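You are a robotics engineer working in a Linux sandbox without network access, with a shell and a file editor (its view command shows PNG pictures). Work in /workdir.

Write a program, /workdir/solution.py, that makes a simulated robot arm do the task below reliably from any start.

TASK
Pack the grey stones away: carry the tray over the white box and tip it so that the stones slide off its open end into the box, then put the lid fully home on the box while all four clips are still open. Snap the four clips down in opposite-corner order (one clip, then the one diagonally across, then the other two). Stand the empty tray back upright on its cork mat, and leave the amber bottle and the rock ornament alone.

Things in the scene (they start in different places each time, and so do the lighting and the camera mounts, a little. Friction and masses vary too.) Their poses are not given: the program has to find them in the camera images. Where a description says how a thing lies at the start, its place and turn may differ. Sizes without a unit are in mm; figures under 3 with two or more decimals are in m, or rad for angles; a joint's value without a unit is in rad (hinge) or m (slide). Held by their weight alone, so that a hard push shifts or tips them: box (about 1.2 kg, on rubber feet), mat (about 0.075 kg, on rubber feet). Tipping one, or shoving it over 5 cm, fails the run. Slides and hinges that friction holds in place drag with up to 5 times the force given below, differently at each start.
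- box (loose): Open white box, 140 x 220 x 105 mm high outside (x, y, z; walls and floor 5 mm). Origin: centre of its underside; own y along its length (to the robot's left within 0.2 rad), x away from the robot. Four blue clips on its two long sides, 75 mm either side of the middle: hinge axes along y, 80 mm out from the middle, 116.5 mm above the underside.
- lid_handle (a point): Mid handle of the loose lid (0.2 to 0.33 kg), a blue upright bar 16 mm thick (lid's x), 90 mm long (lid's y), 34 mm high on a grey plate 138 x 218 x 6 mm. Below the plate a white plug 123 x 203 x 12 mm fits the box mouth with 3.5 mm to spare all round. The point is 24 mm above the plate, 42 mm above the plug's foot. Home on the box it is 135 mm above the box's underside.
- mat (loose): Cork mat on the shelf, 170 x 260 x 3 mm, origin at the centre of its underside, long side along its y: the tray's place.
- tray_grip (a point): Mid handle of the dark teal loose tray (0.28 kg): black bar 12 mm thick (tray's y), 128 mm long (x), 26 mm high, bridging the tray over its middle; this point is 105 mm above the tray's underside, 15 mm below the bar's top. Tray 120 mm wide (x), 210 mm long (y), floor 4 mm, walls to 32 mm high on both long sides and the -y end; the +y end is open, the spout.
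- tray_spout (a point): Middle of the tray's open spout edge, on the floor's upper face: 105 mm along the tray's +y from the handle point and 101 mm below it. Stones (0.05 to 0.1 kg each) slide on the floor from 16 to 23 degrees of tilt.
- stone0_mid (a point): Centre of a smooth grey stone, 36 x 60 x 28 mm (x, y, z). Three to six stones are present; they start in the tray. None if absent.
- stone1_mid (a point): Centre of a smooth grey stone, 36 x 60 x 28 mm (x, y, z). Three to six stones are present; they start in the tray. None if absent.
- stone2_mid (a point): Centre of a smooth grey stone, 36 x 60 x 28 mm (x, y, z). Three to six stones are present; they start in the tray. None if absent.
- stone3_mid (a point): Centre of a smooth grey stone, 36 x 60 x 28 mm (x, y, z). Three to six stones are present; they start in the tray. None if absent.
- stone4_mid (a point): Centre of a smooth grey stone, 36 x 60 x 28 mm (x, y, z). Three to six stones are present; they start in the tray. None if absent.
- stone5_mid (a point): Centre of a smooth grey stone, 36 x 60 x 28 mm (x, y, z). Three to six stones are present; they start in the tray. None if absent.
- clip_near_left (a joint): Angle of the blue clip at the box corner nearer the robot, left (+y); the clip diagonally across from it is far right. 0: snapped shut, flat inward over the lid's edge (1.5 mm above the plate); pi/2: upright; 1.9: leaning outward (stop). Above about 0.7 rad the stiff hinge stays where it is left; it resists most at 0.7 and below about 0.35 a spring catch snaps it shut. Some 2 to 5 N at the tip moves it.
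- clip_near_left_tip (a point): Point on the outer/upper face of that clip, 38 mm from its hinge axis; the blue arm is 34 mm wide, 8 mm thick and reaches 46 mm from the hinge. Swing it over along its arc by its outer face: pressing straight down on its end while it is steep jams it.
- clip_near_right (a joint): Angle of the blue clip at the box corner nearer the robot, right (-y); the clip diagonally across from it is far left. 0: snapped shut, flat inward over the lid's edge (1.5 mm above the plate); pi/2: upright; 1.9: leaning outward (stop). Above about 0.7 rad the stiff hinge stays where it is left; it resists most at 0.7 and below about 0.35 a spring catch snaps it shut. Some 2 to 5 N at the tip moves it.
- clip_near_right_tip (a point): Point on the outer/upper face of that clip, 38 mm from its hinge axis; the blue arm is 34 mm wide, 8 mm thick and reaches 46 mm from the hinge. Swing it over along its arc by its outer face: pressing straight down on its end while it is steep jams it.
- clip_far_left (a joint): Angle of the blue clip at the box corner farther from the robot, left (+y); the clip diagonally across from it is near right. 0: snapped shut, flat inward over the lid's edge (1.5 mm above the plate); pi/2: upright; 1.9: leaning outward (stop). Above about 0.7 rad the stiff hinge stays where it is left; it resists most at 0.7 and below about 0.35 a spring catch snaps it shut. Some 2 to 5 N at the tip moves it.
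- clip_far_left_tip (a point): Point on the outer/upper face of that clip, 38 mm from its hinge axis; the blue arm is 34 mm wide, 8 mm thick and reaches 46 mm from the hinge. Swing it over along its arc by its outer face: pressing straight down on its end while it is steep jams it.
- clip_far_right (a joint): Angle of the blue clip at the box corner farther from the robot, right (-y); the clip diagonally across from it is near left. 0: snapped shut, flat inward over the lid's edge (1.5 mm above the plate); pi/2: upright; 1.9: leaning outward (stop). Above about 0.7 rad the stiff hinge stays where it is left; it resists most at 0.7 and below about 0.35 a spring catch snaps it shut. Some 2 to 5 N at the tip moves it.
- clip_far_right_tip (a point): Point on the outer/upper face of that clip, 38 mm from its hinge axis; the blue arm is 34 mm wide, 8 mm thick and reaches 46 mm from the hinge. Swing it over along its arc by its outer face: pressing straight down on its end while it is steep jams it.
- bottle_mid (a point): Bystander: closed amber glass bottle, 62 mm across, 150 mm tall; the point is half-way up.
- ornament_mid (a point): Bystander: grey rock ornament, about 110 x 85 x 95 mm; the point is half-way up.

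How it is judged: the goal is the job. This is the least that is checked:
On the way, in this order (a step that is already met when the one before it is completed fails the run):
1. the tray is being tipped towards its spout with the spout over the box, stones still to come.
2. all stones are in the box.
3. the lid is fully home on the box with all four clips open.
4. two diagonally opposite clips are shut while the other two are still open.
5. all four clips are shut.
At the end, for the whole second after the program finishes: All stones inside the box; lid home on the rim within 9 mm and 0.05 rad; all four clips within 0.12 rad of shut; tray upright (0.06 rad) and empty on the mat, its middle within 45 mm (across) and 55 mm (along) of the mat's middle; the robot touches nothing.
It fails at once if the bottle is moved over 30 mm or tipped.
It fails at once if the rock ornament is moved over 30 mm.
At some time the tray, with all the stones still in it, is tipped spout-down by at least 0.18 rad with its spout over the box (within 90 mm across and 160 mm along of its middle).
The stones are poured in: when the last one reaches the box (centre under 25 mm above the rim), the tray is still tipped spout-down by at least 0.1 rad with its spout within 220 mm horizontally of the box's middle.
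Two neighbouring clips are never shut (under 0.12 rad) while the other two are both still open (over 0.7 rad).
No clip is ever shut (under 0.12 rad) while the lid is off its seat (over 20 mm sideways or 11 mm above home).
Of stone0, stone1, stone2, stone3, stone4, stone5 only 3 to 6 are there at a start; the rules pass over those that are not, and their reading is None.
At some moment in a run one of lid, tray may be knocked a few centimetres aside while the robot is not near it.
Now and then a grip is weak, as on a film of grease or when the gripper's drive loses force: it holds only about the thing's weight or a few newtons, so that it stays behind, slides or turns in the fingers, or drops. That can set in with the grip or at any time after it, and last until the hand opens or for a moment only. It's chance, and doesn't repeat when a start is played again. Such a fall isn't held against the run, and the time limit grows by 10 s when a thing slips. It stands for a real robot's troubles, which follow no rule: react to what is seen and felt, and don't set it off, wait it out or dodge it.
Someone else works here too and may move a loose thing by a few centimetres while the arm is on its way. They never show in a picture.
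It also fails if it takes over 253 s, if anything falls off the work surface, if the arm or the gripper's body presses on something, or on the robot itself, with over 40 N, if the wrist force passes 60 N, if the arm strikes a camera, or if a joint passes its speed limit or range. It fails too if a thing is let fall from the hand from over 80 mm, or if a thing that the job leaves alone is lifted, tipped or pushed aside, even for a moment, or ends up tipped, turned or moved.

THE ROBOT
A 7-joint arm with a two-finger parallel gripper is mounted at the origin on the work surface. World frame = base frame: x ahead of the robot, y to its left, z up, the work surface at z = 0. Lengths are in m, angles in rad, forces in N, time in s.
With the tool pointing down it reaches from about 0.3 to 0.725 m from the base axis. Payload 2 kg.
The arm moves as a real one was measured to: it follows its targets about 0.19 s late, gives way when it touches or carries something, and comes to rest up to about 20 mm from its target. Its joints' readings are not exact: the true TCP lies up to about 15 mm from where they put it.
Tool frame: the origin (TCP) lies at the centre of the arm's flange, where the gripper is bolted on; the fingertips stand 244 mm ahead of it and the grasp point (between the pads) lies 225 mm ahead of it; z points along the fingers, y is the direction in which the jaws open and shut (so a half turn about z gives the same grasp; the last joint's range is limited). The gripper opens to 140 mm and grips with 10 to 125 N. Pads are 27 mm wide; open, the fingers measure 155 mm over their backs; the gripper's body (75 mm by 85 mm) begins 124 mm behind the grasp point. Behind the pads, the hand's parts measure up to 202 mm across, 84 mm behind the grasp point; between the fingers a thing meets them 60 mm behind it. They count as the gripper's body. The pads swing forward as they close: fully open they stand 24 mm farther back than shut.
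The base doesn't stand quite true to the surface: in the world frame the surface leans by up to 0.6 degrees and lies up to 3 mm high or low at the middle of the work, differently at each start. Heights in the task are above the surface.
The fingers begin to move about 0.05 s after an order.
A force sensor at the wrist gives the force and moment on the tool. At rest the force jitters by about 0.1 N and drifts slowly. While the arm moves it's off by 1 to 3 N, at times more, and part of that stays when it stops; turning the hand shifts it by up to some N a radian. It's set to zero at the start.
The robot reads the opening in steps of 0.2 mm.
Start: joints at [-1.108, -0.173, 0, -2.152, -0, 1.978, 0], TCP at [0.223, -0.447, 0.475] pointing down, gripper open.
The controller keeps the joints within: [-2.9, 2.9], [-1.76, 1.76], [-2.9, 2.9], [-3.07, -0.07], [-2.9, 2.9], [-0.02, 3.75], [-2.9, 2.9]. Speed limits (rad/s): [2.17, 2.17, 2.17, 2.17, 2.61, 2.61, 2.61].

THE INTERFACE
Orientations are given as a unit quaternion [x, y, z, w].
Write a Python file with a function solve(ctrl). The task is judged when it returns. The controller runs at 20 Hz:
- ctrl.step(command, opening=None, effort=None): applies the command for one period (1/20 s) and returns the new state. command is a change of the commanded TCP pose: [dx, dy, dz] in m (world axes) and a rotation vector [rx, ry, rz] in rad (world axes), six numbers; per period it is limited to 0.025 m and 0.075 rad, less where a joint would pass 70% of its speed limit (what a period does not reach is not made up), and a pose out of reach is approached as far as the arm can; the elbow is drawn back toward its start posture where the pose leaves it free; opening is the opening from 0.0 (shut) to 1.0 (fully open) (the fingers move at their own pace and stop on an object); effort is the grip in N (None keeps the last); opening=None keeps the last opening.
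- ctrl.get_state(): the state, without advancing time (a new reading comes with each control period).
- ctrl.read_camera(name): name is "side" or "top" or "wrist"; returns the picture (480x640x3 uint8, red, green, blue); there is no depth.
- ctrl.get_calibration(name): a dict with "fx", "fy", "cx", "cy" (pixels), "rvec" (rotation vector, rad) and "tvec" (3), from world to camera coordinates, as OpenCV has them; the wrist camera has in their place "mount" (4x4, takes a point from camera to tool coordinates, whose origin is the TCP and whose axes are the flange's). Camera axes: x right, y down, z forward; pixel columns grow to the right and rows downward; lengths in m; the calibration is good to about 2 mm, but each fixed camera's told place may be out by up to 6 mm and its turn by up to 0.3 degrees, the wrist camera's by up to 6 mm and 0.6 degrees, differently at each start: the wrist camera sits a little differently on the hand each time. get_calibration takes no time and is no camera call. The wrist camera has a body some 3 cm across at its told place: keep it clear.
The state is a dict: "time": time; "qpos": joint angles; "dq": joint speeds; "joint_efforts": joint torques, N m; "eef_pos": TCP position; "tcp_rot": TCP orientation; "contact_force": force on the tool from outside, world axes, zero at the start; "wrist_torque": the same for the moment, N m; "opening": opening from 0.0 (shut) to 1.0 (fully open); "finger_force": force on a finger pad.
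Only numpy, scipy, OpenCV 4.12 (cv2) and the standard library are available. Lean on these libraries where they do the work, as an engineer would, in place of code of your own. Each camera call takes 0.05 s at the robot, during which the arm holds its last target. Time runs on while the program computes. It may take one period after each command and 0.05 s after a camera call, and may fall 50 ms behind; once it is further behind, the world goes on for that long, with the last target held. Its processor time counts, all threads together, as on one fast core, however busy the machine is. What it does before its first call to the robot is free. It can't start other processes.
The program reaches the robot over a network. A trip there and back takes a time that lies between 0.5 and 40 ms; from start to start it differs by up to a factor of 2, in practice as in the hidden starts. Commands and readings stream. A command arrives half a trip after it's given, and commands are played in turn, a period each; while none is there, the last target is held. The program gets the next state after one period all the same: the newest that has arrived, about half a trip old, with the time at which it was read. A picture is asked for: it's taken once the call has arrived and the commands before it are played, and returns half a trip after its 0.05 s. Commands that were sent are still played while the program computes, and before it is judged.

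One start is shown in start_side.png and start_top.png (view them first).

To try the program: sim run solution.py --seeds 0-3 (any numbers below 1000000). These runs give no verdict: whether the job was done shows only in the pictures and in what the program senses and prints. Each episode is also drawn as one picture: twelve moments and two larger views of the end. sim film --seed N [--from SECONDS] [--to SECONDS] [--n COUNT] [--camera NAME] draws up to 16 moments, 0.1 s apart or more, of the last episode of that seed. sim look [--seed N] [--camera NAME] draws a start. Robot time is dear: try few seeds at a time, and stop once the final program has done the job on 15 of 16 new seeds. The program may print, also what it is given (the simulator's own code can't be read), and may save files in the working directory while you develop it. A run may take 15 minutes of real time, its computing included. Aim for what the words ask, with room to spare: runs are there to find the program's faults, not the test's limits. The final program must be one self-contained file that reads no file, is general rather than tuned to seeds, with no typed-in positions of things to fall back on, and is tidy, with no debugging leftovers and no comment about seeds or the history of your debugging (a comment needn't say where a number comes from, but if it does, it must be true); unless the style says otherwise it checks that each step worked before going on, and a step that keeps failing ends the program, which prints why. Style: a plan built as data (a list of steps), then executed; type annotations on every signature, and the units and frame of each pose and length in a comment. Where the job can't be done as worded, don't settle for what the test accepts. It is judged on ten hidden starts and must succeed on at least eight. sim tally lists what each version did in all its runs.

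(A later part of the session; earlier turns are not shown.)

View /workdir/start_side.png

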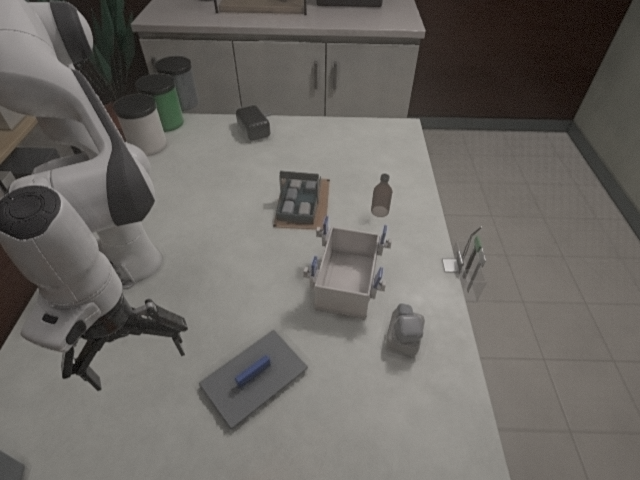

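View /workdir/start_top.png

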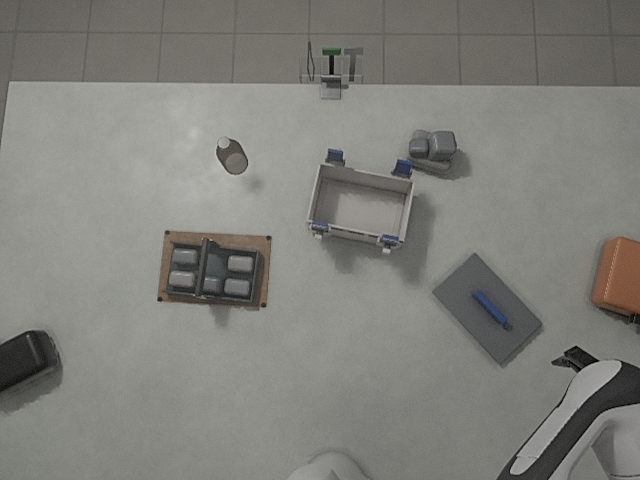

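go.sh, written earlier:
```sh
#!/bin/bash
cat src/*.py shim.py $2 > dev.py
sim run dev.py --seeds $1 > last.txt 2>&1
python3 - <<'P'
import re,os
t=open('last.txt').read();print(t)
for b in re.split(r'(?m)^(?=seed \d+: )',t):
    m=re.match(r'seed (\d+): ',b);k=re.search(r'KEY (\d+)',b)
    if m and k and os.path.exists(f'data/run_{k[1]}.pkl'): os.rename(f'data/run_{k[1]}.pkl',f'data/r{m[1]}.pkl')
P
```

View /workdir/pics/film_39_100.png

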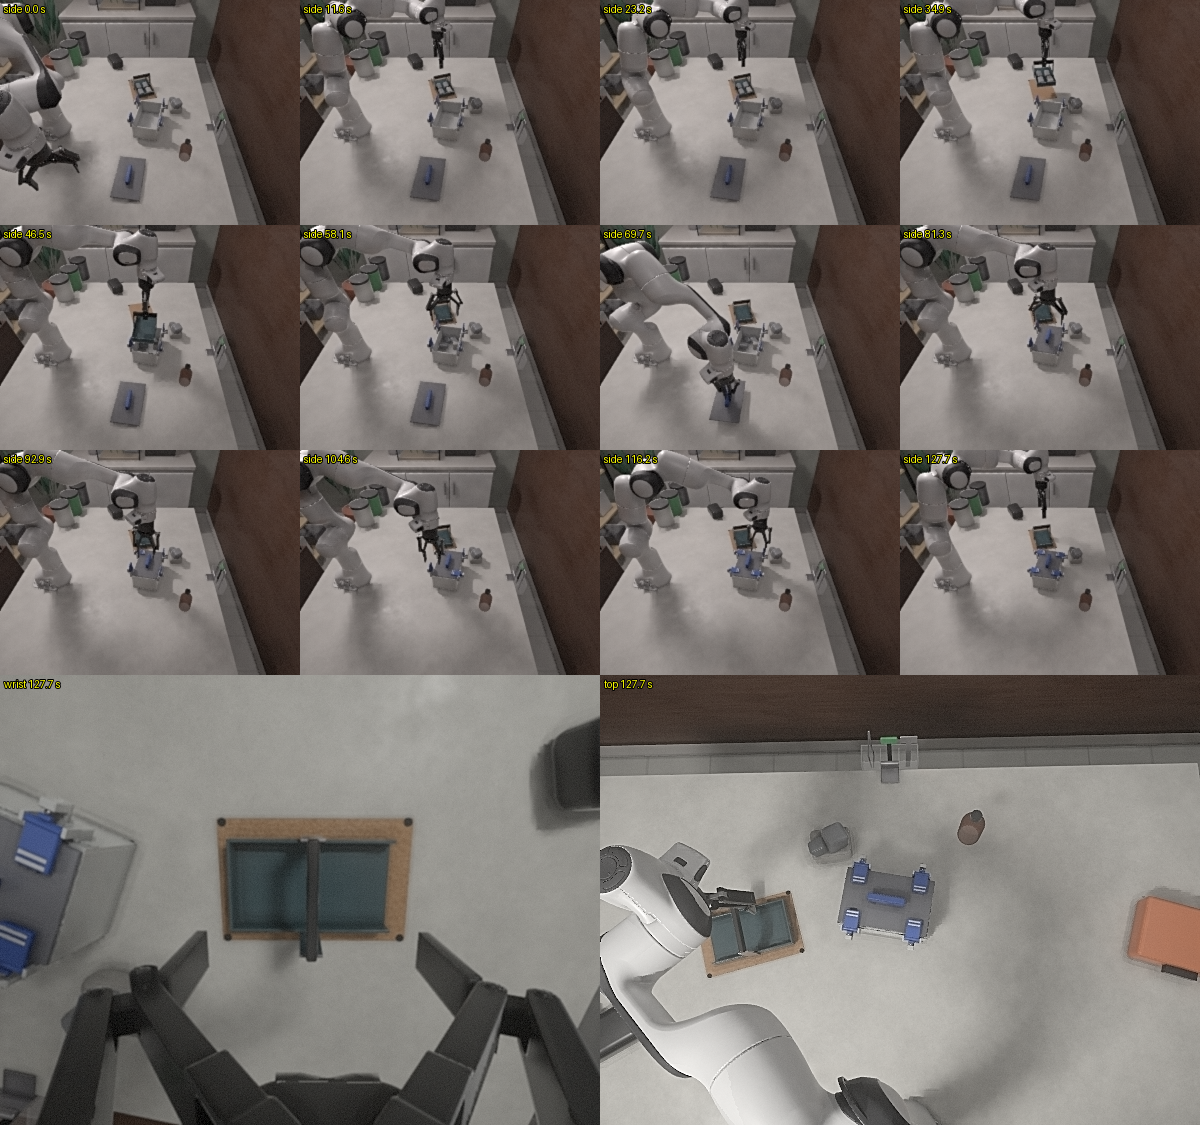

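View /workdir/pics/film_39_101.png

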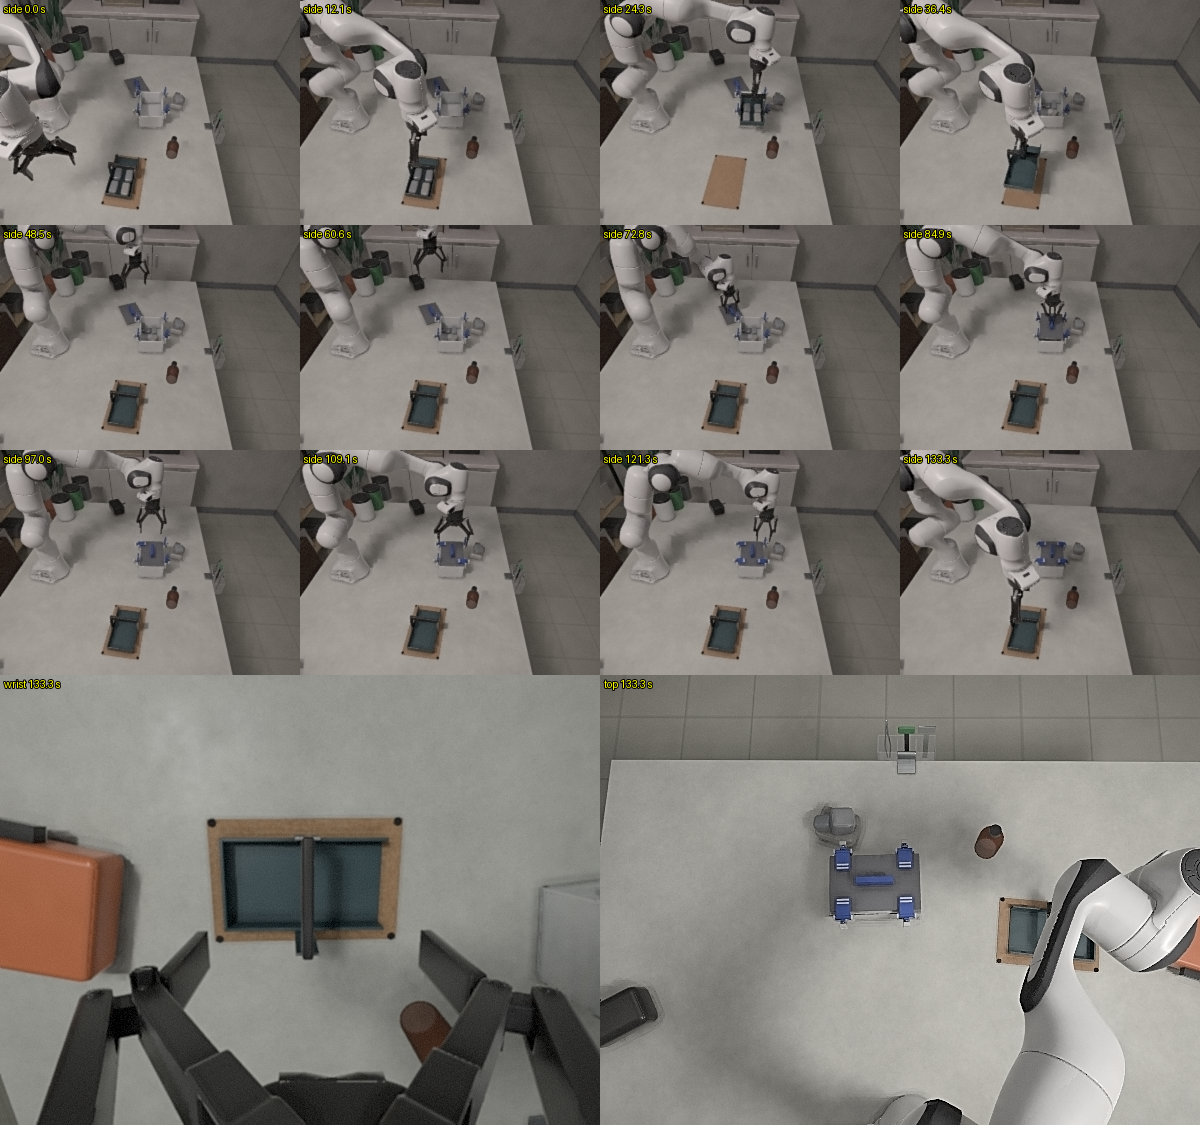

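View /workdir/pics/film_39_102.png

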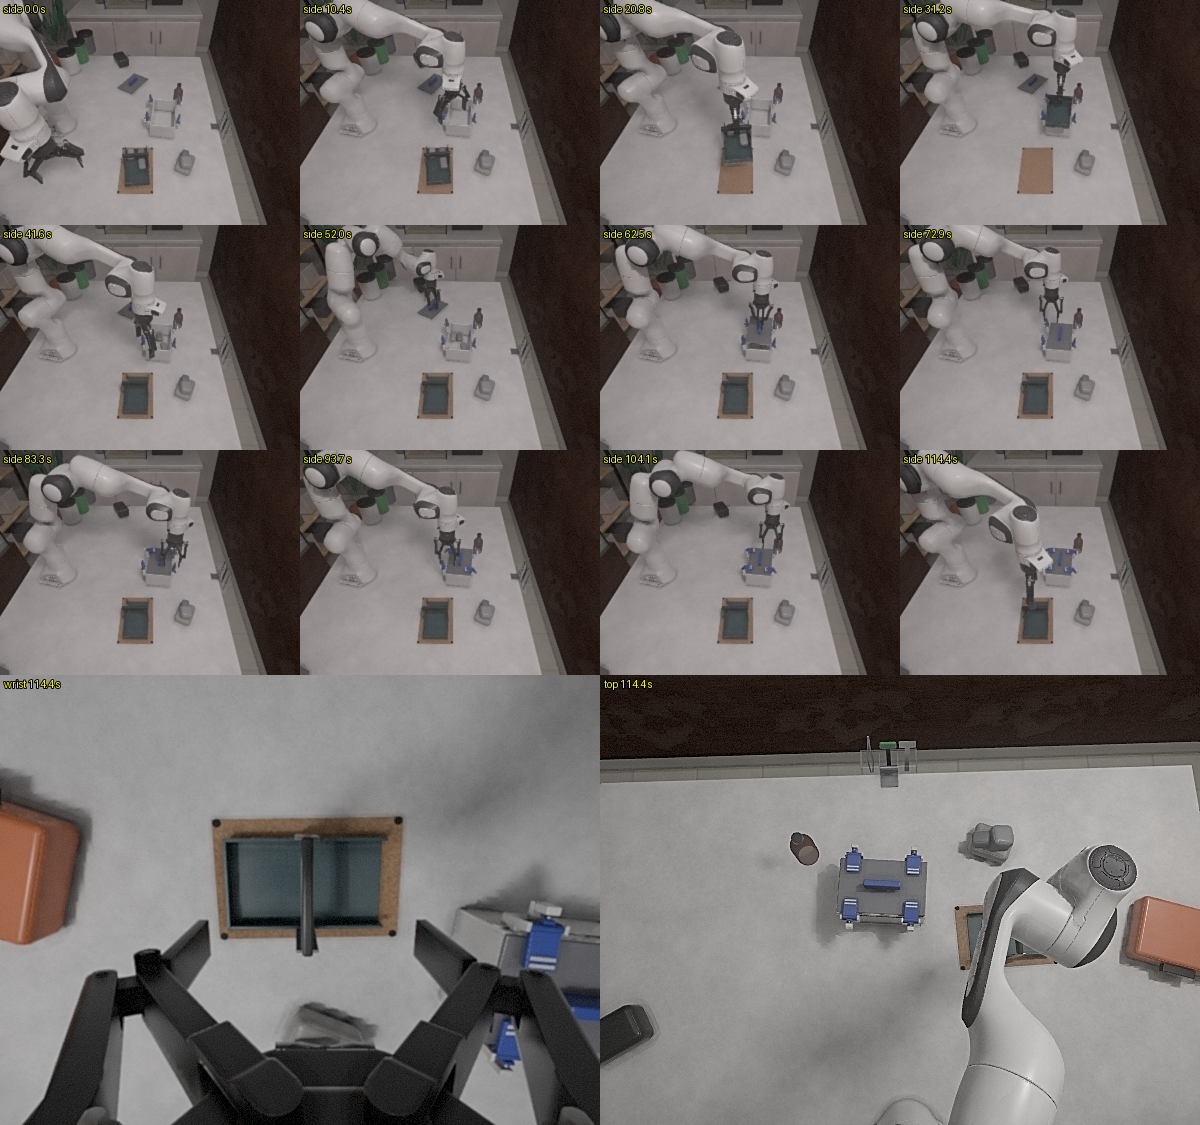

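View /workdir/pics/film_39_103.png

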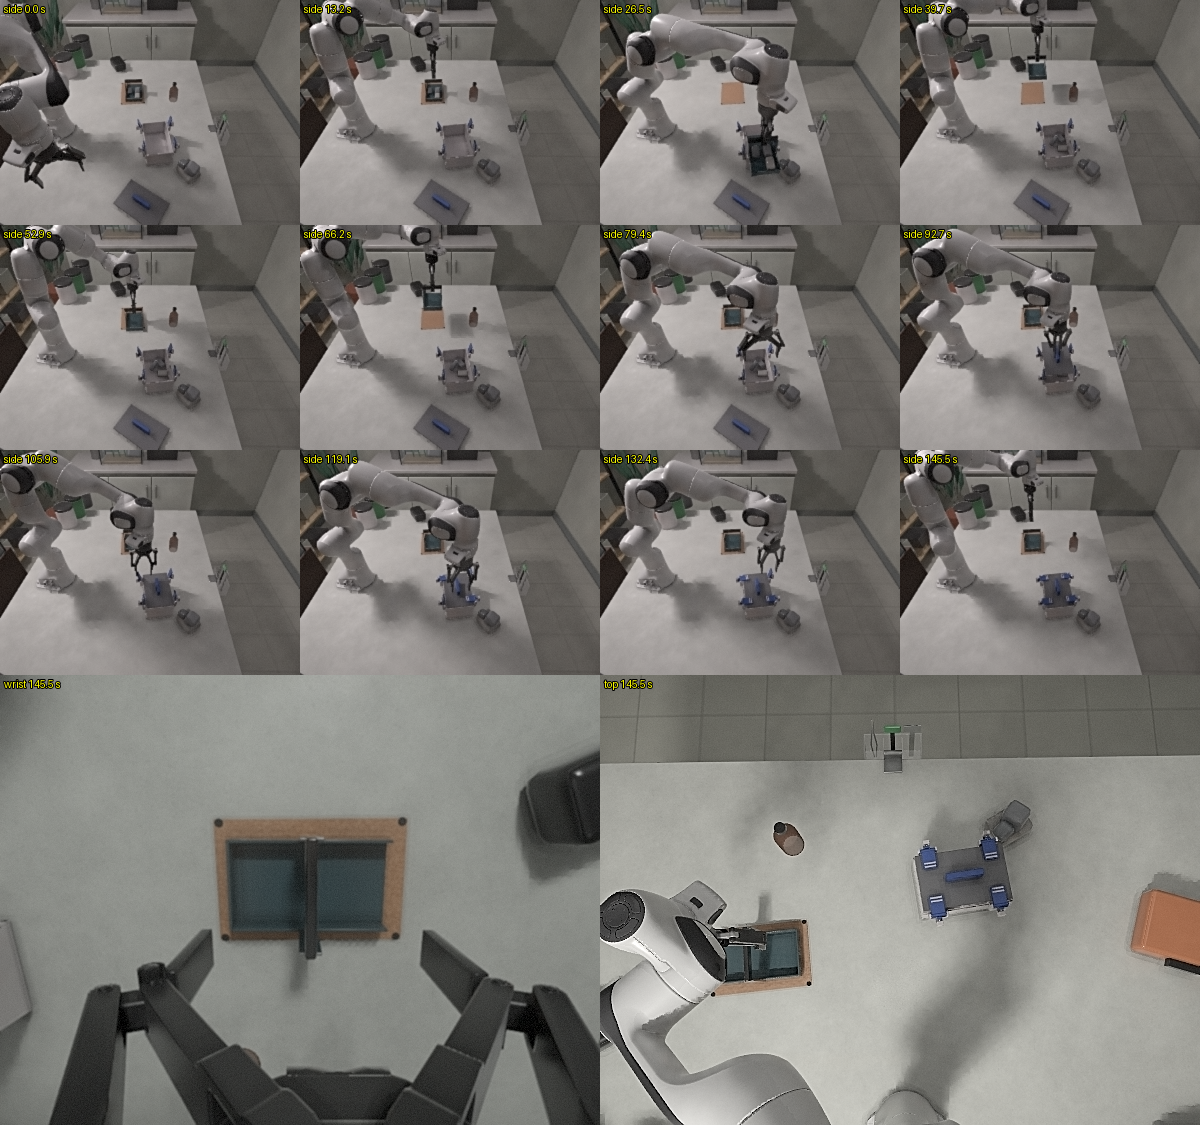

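```bash
cd /workdir && sim run solution.py --seeds 104-107 | grep -v "done: \(find\|calib\|measure\|see that the lid\)"
```

```text
seed 104: ran (143.7 s, 7.95 s of it while the program computed)
  peaks (forces smoothed over 0.04 s; joint_speed as a share of its limit): {'wrist_N': 9.63, 'joint_speed': 0.41}; upsets: ['lid knocked at 26.2 s']
  printed:
     33.5 s  failed to pour the stones: stones are still in the tray
     61.8 s  done: pour the stones
     71.2 s  done: stand the tray on its mat
     99.5 s  done: put the lid on
    110.5 s  done: shut the near left clip
    119.6 s  done: shut the far right clip
    128.1 s  done: shut the near right clip
    137.9 s  done: shut the far left clip
    142.2 s  done: see that the tray is still on its mat
    142.2 s  all steps are done
seed 105: ran (152.23 s, 10.82 s of it while the program computed)
  peaks (forces smoothed over 0.04 s; joint_speed as a share of its limit): {'wrist_N': 9.68, 'joint_speed': 0.54}; upsets: ['lid knocked at 26.2 s']
  printed:
     31.8 s  failed to pour the stones: stones are still in the tray
     60.2 s  done: pour the stones
     69.5 s  done: stand the tray on its mat
     81.4 s  failed to put the lid on: the grip on the lid has given way
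    105.8 s  done: put the lid on
    115.8 s  done: shut the near left clip
    125.8 s  done: shut the far right clip
    135.3 s  done: shut the near right clip
    146.2 s  done: shut the far left clip
    150.7 s  done: see that the tray is still on its mat
    150.7 s  all steps are done
seed 106: ran (115.65 s, 8.97 s of it while the program computed)
  peaks (forces smoothed over 0.04 s; joint_speed as a share of its limit): {'wrist_N': 10.99, 'joint_speed': 0.54}; upsets: ['lid knocked at 40.6 s']
  printed:
     31.3 s  done: pour the stones
     40.5 s  done: stand the tray on its mat
     68.0 s  done: put the lid on
     78.7 s  done: shut the near left clip
     89.8 s  done: shut the far right clip
     99.8 s  done: shut the near right clip
    110.0 s  done: shut the far left clip
    114.1 s  done: see that the tray is still on its mat
    114.1 s  all steps are done
seed 107: ran (112.77 s, 9.03 s of it while the program computed)
  peaks (forces smoothed over 0.04 s; joint_speed as a share of its limit): {'wrist_N': 9.24, 'joint_speed': 0.53}; upsets: ['lid knocked at 46.2 s']
  printed:
     30.7 s  done: pour the stones
     40.1 s  done: stand the tray on its mat
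     66.5 s  done: put the lid on
     76.4 s  done: shut the near left clip
     86.7 s  done: shut the far right clip
     96.3 s  done: shut the near right clip
    107.0 s  done: shut the far left clip
    111.3 s  done: see that the tray is still on its mat
    111.3 s  all steps are done
seed 104 drawn, picture: /workdir/pics/film_43_104.png
seed 105 drawn, picture: /workdir/pics/film_43_105.png
seed 106 drawn, picture: /workdir/pics/film_43_106.png
seed 107 drawn, picture: /workdir/pics/film_43_107.png
4 run
```

```bash
cd /workdir && sim film --seed 104 --from 27 --to 34.5 --n 16 --camera wrist; sim film --seed 105 --from 25.5 --to 33 --n 16 --camera wrist
```

```text
picture: /workdir/pics/part_4_104.png
picture: /workdir/pics/part_5_105.png
```

View /workdir/pics/part_4_104.png

View /workdir/pics/part_5_105.png

View /workdir/pics/film_43_104.png

View /workdir/pics/film_43_105.png

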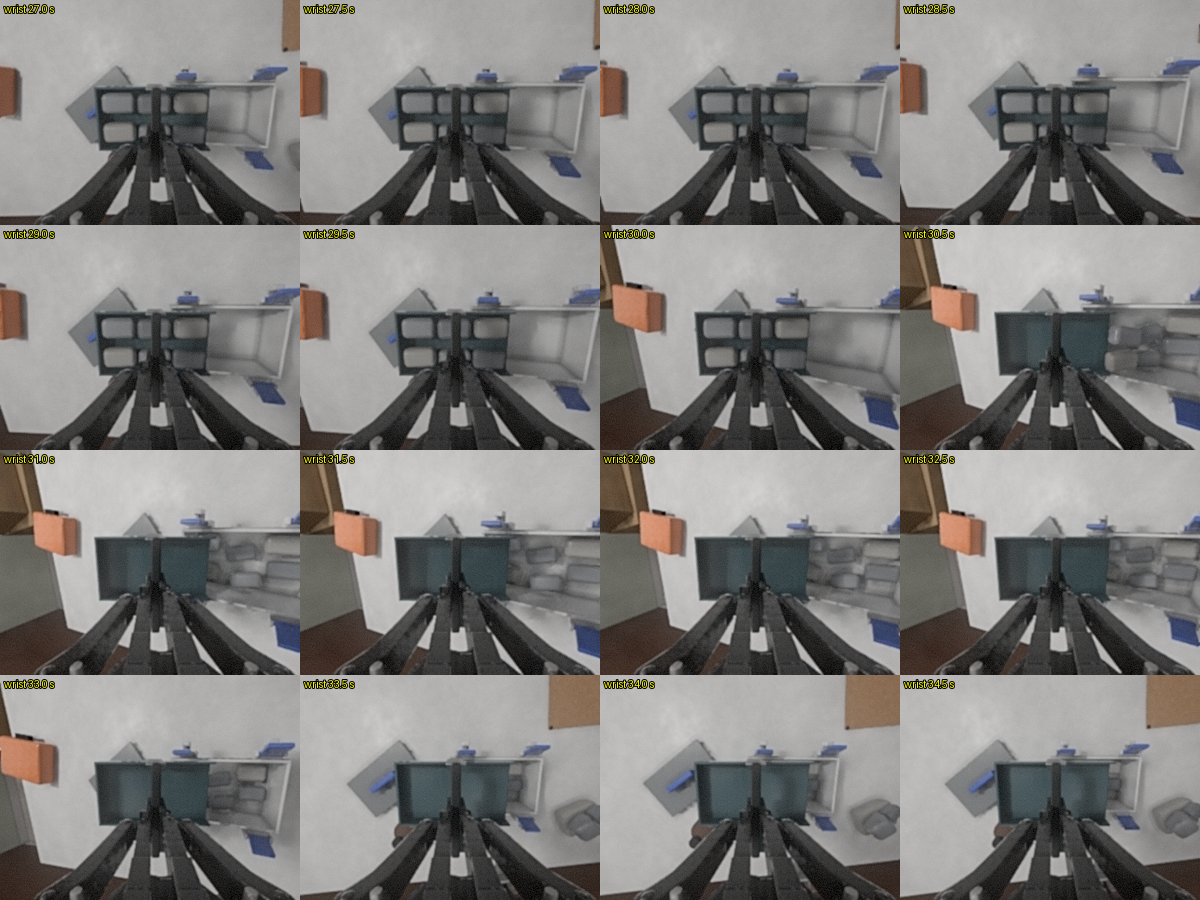

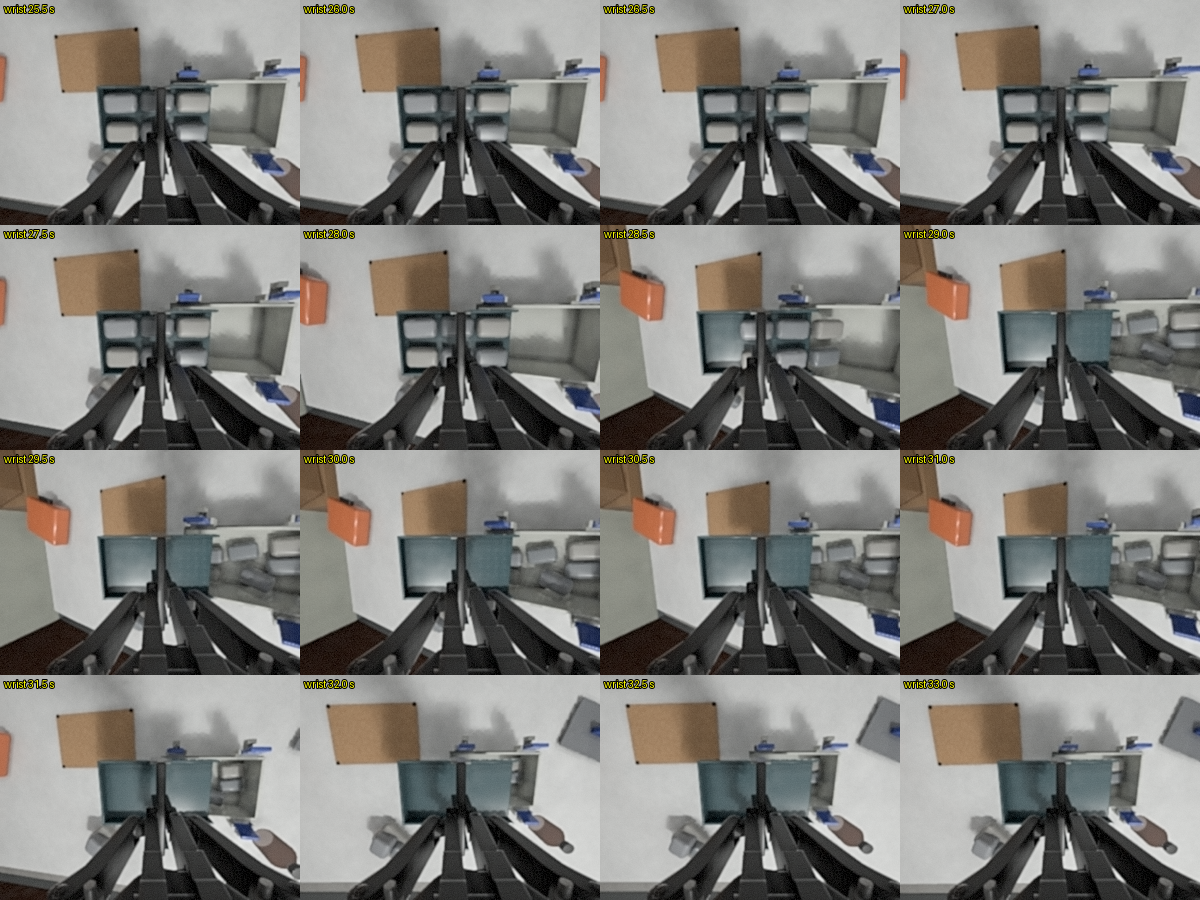

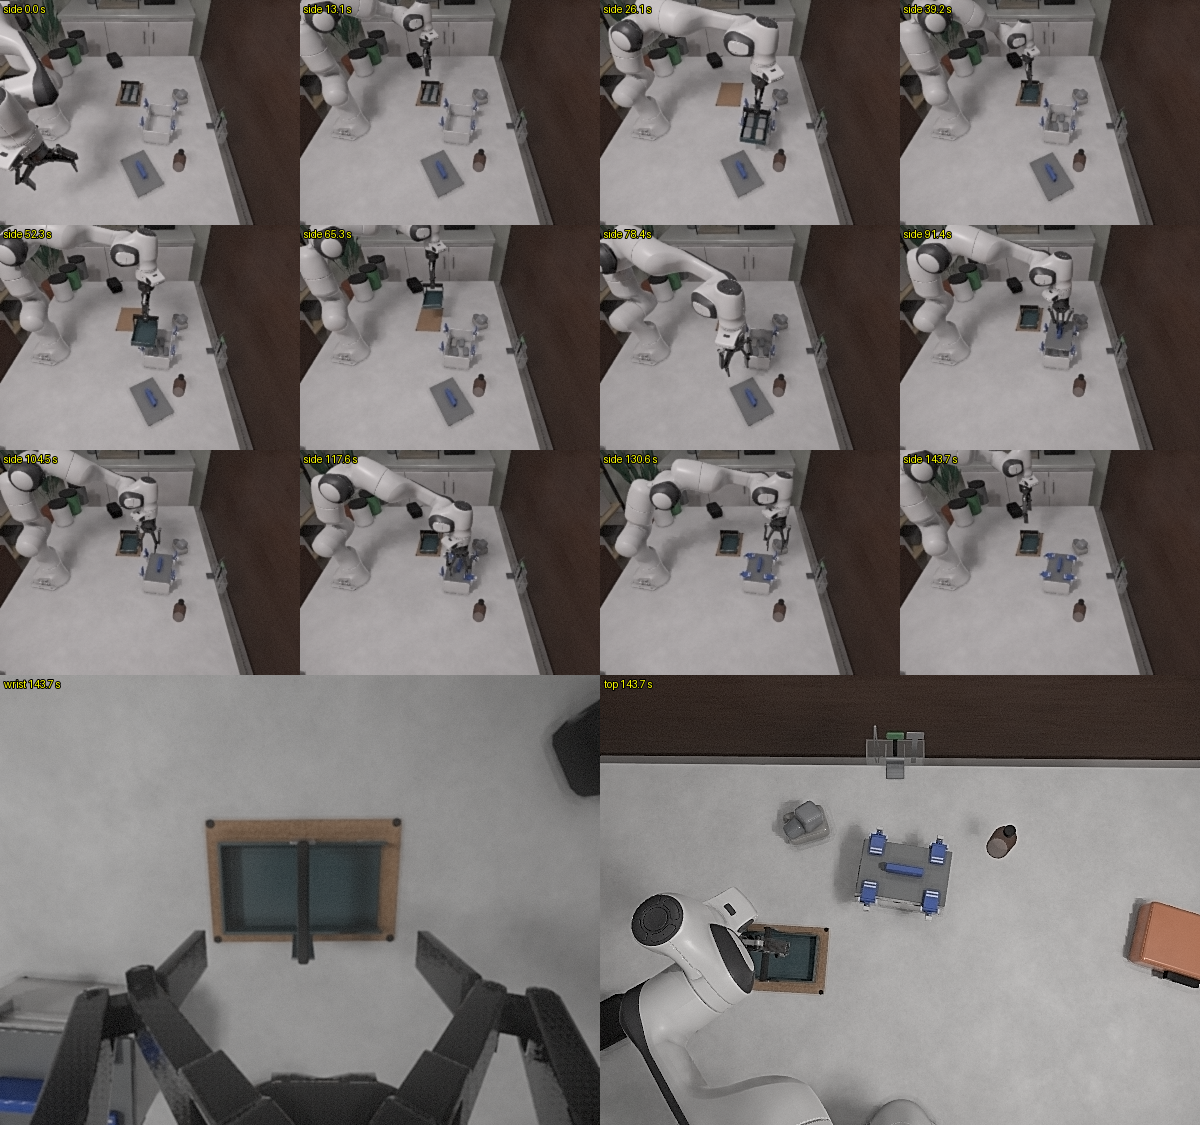

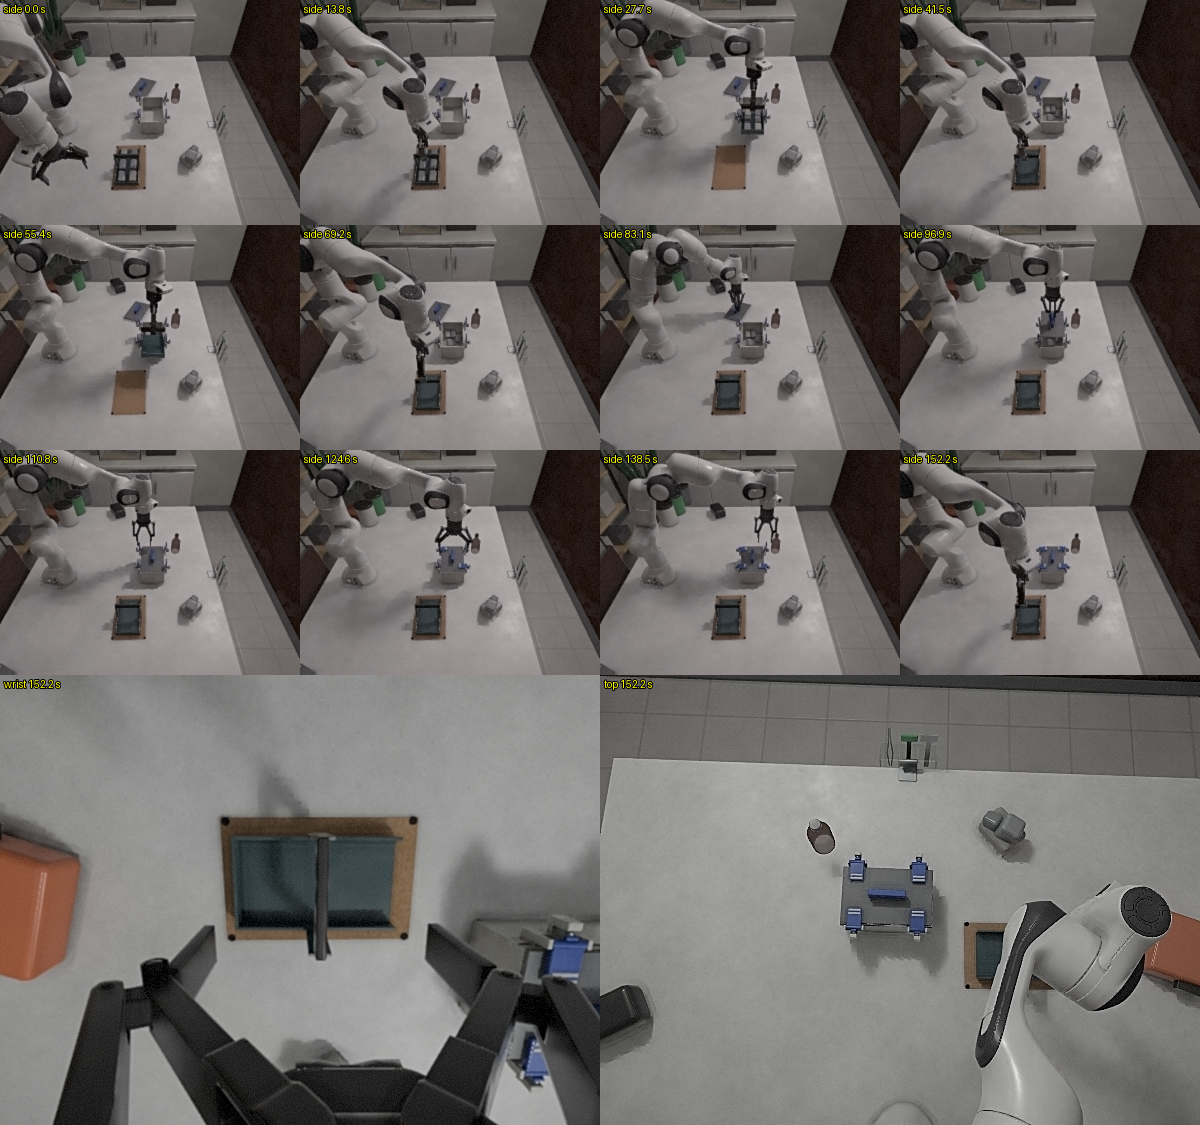

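```bash
cd /workdir && cat > pouronly.py <<'P'
def _pour(cell):
    try: pour_stones(cell)
    except StepFailed as e: print('F',e)
    cell.arm.settle(0.006)
    v=cell.look_at_held(); print('level area',stone_area(v,cell.things['tray'])*1e6,'load',cell.arm.load(),'full',cell.full_tray)
PLAN[:]=PLAN[:3]+[Step('p',_pour)]
P
./go.sh 104-105 pouronly.py; cat dv.py; ls data
```

```text
seed 104: ran (35.59 s, 2.84 s of it while the program computed)
  peaks (forces smoothed over 0.04 s; joint_speed as a share of its limit): {'wrist_N': 8.0, 'joint_speed': 0.33}; upsets: ['lid knocked at 26.2 s']
  printed:
      0.0 s  done: find the things
      6.5 s  done: calibrate the wrist camera
      8.1 s  done: measure the open box
    F stones are still in the tray
    level area 0.0 load 2.931919603171076 full (6.974716214310753, 0.011016)
     34.3 s  done: p
     34.3 s  all steps are done
    KEY 37246
seed 105: ran (34.43 s, 3.98 s of it while the program computed)
  peaks (forces smoothed over 0.04 s; joint_speed as a share of its limit): {'wrist_N': 8.72, 'joint_speed': 0.54}; upsets: ['lid knocked at 26.2 s']
  printed:
      0.0 s  done: find the things
      6.5 s  done: calibrate the wrist camera
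      8.1 s  done: measure the open box
    F stones are still in the tray
    level area 363.99999999999994 load 2.7378510107421397 full (7.628171002746994, 0.008775999999999999)
     33.1 s  done: p
     33.1 s  all steps are done
    KEY 182208
seed 104 drawn, picture: /workdir/pics/film_45_104.png
seed 105 drawn, picture: /workdir/pics/film_45_105.png
2 run

import pickle,cv2,numpy as np,time,glob,types,sys
np.set_printoptions(precision=4,suppress=True,linewidth=200)
exec(''.join(open(f).read() for f in sorted(glob.glob('src/*.py'))))
def fixed(img,c): return View(img,c,np.linalg.inv(shift(*c['tvec'])@turn(*c['rvec'])))
def tool(s): return shift(*s['eef_pos'])@turn(*Rotation.from_quat(s['tcp_rot']).as_rotvec())
def draw(view,things,screens=[],k=2):
    im=np.clip(view.image,0,255).astype(np.uint8)[...,::-1].copy(); im[view.free==0,2]=np.minimum(im[view.free==0,2],200)+40
    im=cv2.resize(im,None,fx=k,fy=k,interpolation=cv2.INTER_CUBIC)
    for t in things:
        e=outline(t.blocks(),view,screens,.004);o,f=match_edges(e,view,2)
        for p,ok in zip(view.project(e.points),f&(abs(o)<2)): cv2.circle(im,tuple(int(x) for x in np.round((p+.5)*k-.5)),1,(0,255,0) if ok else (0,0,255),-1)
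    return im
def desc(t): return f"{t.name} {np.round(t.pose[:3,3]*1e3,1)} yaw {yaw_of(t.pose):.3f} n {np.round(t.pose[:2,2],3)} {np.round(t.angles,2)} s={t.support:.2f}"
def montage(ims,n):
    ims=ims+[np.zeros_like(ims[0])]*(-len(ims)%n); cv2.imwrite('m.png',np.vstack([np.hstack(ims[i:i+n]) for i in range(0,len(ims),n)]))
MODELS=dict(box=box_model,lid=lid_model,tray=tray_model,mat=mat_model,pads=open_pads_model)
def load(n): return pickle.load(open(f'data/r{n}.pkl','rb'))
def vw(R,i):
    s=R['shots'][i];v=View(s['img'],s['cal'],s['pose'])
    if 'mount' in s['cal'] and abs(s['pose'][2,3])>.1: v.mask_gripper(tool(s['state']),s['state']['opening']*.14)
    return v
def th(f): return Thing(f[1],MODELS.get(f[1]) or globals()[f[1]+'_model'],f[2],f[3],f[4])
p1.pkl
r0.pkl
r1.pkl
r10.pkl
r104.pkl
r105.pkl
r11.pkl
r12.pkl
r13.pkl
r2.pkl
r3.pkl
r4.pkl
r5.pkl
r6.pkl
r7.pkl
r8.pkl
r9.pkl
s0.pkl
s1.pkl
s10.pkl
s11.pkl
s12.pkl
s13.pkl
s2.pkl
s3.pkl
s4.pkl
s5.pkl
s6.pkl
s7.pkl
s8.pkl
s9.pkl
```

```bash
cd /workdir && cat > a20.py <<'P'
from dv import *
D=[]
for n in list(range(14))+[104,105]:
    R=load(n);F={f[0]:f for f in R['fits'] if f[1]=='tray'}
    for i,f in F.items():
        s=R['shots'][i]
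        if 'mount' in s['cal'] and s['state']['opening']<.15 and f[4]>.6:
            D.append((n,i,s,f[2]))
pickle.dump(D,open('held.pkl','wb'))
ims=[]
for n,i,s,pose in D:
    v=View(s['img'],s['cal'],s['pose']);v.mask_gripper(tool(s['state']),s['state']['opening']*.14)
    t=Thing('tray',tray_model,pose)
    x,y=np.meshgrid(grid(.05,.002),grid(.094,.002))
    px=v.project(transform(pose,np.dstack([x,y,np.full_like(x,.01)])))
    im=cv2.blur(sample(v.image,px),(3,3));r,g,b=cv2.split(im)
    ratio=np.clip((r/g-.6)/.45,0,1)*255*(sample(v.free,px)>0)
    a=np.hstack([np.clip(im*1.3,0,255).astype(np.uint8)[...,::-1],cv2.applyColorMap(ratio.astype(np.uint8),cv2.COLORMAP_JET)])
    a=cv2.resize(a,None,fx=1.4,fy=1.4);a=cv2.copyMakeBorder(a,14,0,0,4,0)
    cv2.putText(a,f"{n}/{i} t{tilt_of(pose):.1f} {stone_area(v,t)*1e6:.0f} {-s['state']['contact_force'][2]:.1f}",(0,10),0,.35,(255,255,255),1);ims.append(a)
montage(ims,10);print(len(ims))
P
python3 a20.py
```

View /workdir/m.png

```text
98
```

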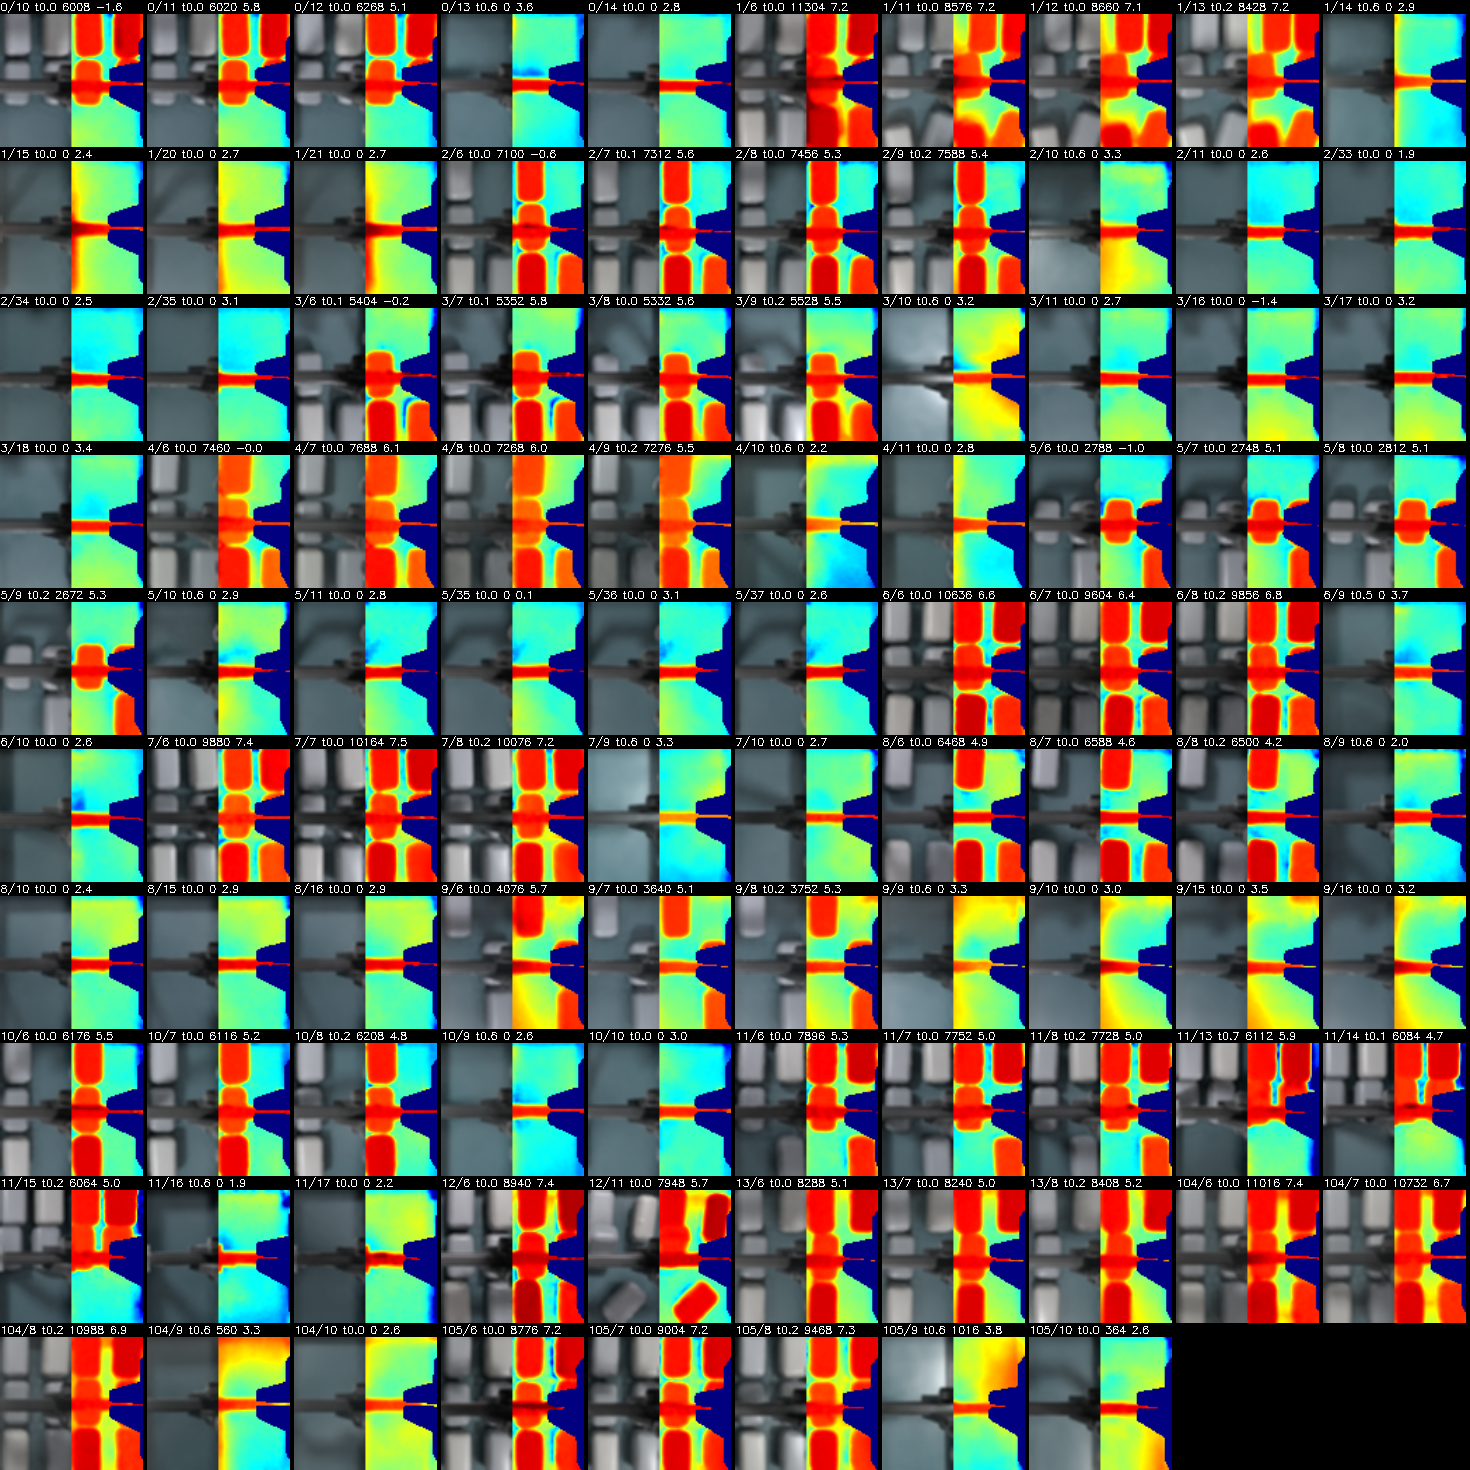

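```bash
cd /workdir && cat > a21.py <<'P'
from dv import *
D=pickle.load(open('held.pkl','rb'));E=[];Fu=[]
for n,i,s,pose in D:
    v=View(s['img'],s['cal'],s['pose']);v.mask_gripper(tool(s['state']),s['state']['opening']*.14)
    t=Thing('tray',tray_model,pose)
    x,y=np.meshgrid(grid(.05,.002),grid(.094,.002))
    px=v.project(transform(pose,np.dstack([x,y,np.full_like(x,.01)])))
    r,g,b=cv2.split(cv2.blur(sample(v.image,px),(3,3)));q=r/np.maximum(g,1)
    seen=sample(v.free,px)>0;rays=v.rays(px.reshape(-1,2))
    for p in t.blocks()[1:]: seen&=np.isinf(hit_distance(p,v.pose[:3,3],rays)).reshape(seen.shape)
    inner=cv2.erode(seen.astype(np.uint8),np.ones((7,7),np.uint8),borderValue=0)>0
    G=cv2.morphologyEx(q,cv2.MORPH_GRADIENT,np.ones((3,3),np.uint8))
    a=stone_area(v,t)*1e6
    row=(n,i,round(a),*[int(((G>k)&inner).sum()) for k in (.03,.04,.05,.06)])
    (Fu if a>2000 else E).append(row)
print('empty');[print(r) for r in sorted(E,key=lambda r:-r[4])[:8]];print([r for r in E if r[0]>100])
print('full, per 1800mm2');[print(r,np.round(np.array(r[3:])/r[2]*1800)) for r in sorted(Fu,key=lambda r:r[4]/r[2])[:8]]
P
python3 a21.py
```

```text
empty
(2, 10, 0, 165, 123, 89, 47)
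(11, 17, 0, 152, 105, 72, 39)
(11, 16, 0, 124, 85, 71, 54)
(8, 9, 0, 100, 67, 42, 26)
(2, 11, 0, 59, 49, 48, 46)
(0, 13, 0, 103, 42, 21, 7)
(3, 16, 0, 48, 34, 22, 19)
(2, 33, 0, 35, 31, 28, 21)
[(104, 9, 560, 60, 2, 0, 0), (104, 10, 0, 9, 3, 0, 0), (105, 9, 1016, 0, 0, 0, 0), (105, 10, 364, 34, 31, 22, 20)]
full, per 1800mm2
(1, 6, 11304, 665, 484, 354, 273) [106.  77.  56.  43.]
(104, 6, 11016, 629, 498, 377, 287) [103.  81.  62.  47.]
(104, 7, 10732, 657, 499, 380, 292) [110.  84.  64.  49.]
(104, 8, 10988, 650, 538, 412, 280) [106.  88.  67.  46.]
(4, 9, 7276, 472, 377, 305, 231) [117.  93.  75.  57.]
(4, 8, 7268, 514, 400, 322, 240) [127.  99.  80.  59.]
(4, 7, 7688, 566, 443, 328, 258) [133. 104.  77.  60.]
(4, 6, 7460, 554, 443, 370, 273) [134. 107.  89.  66.]
```

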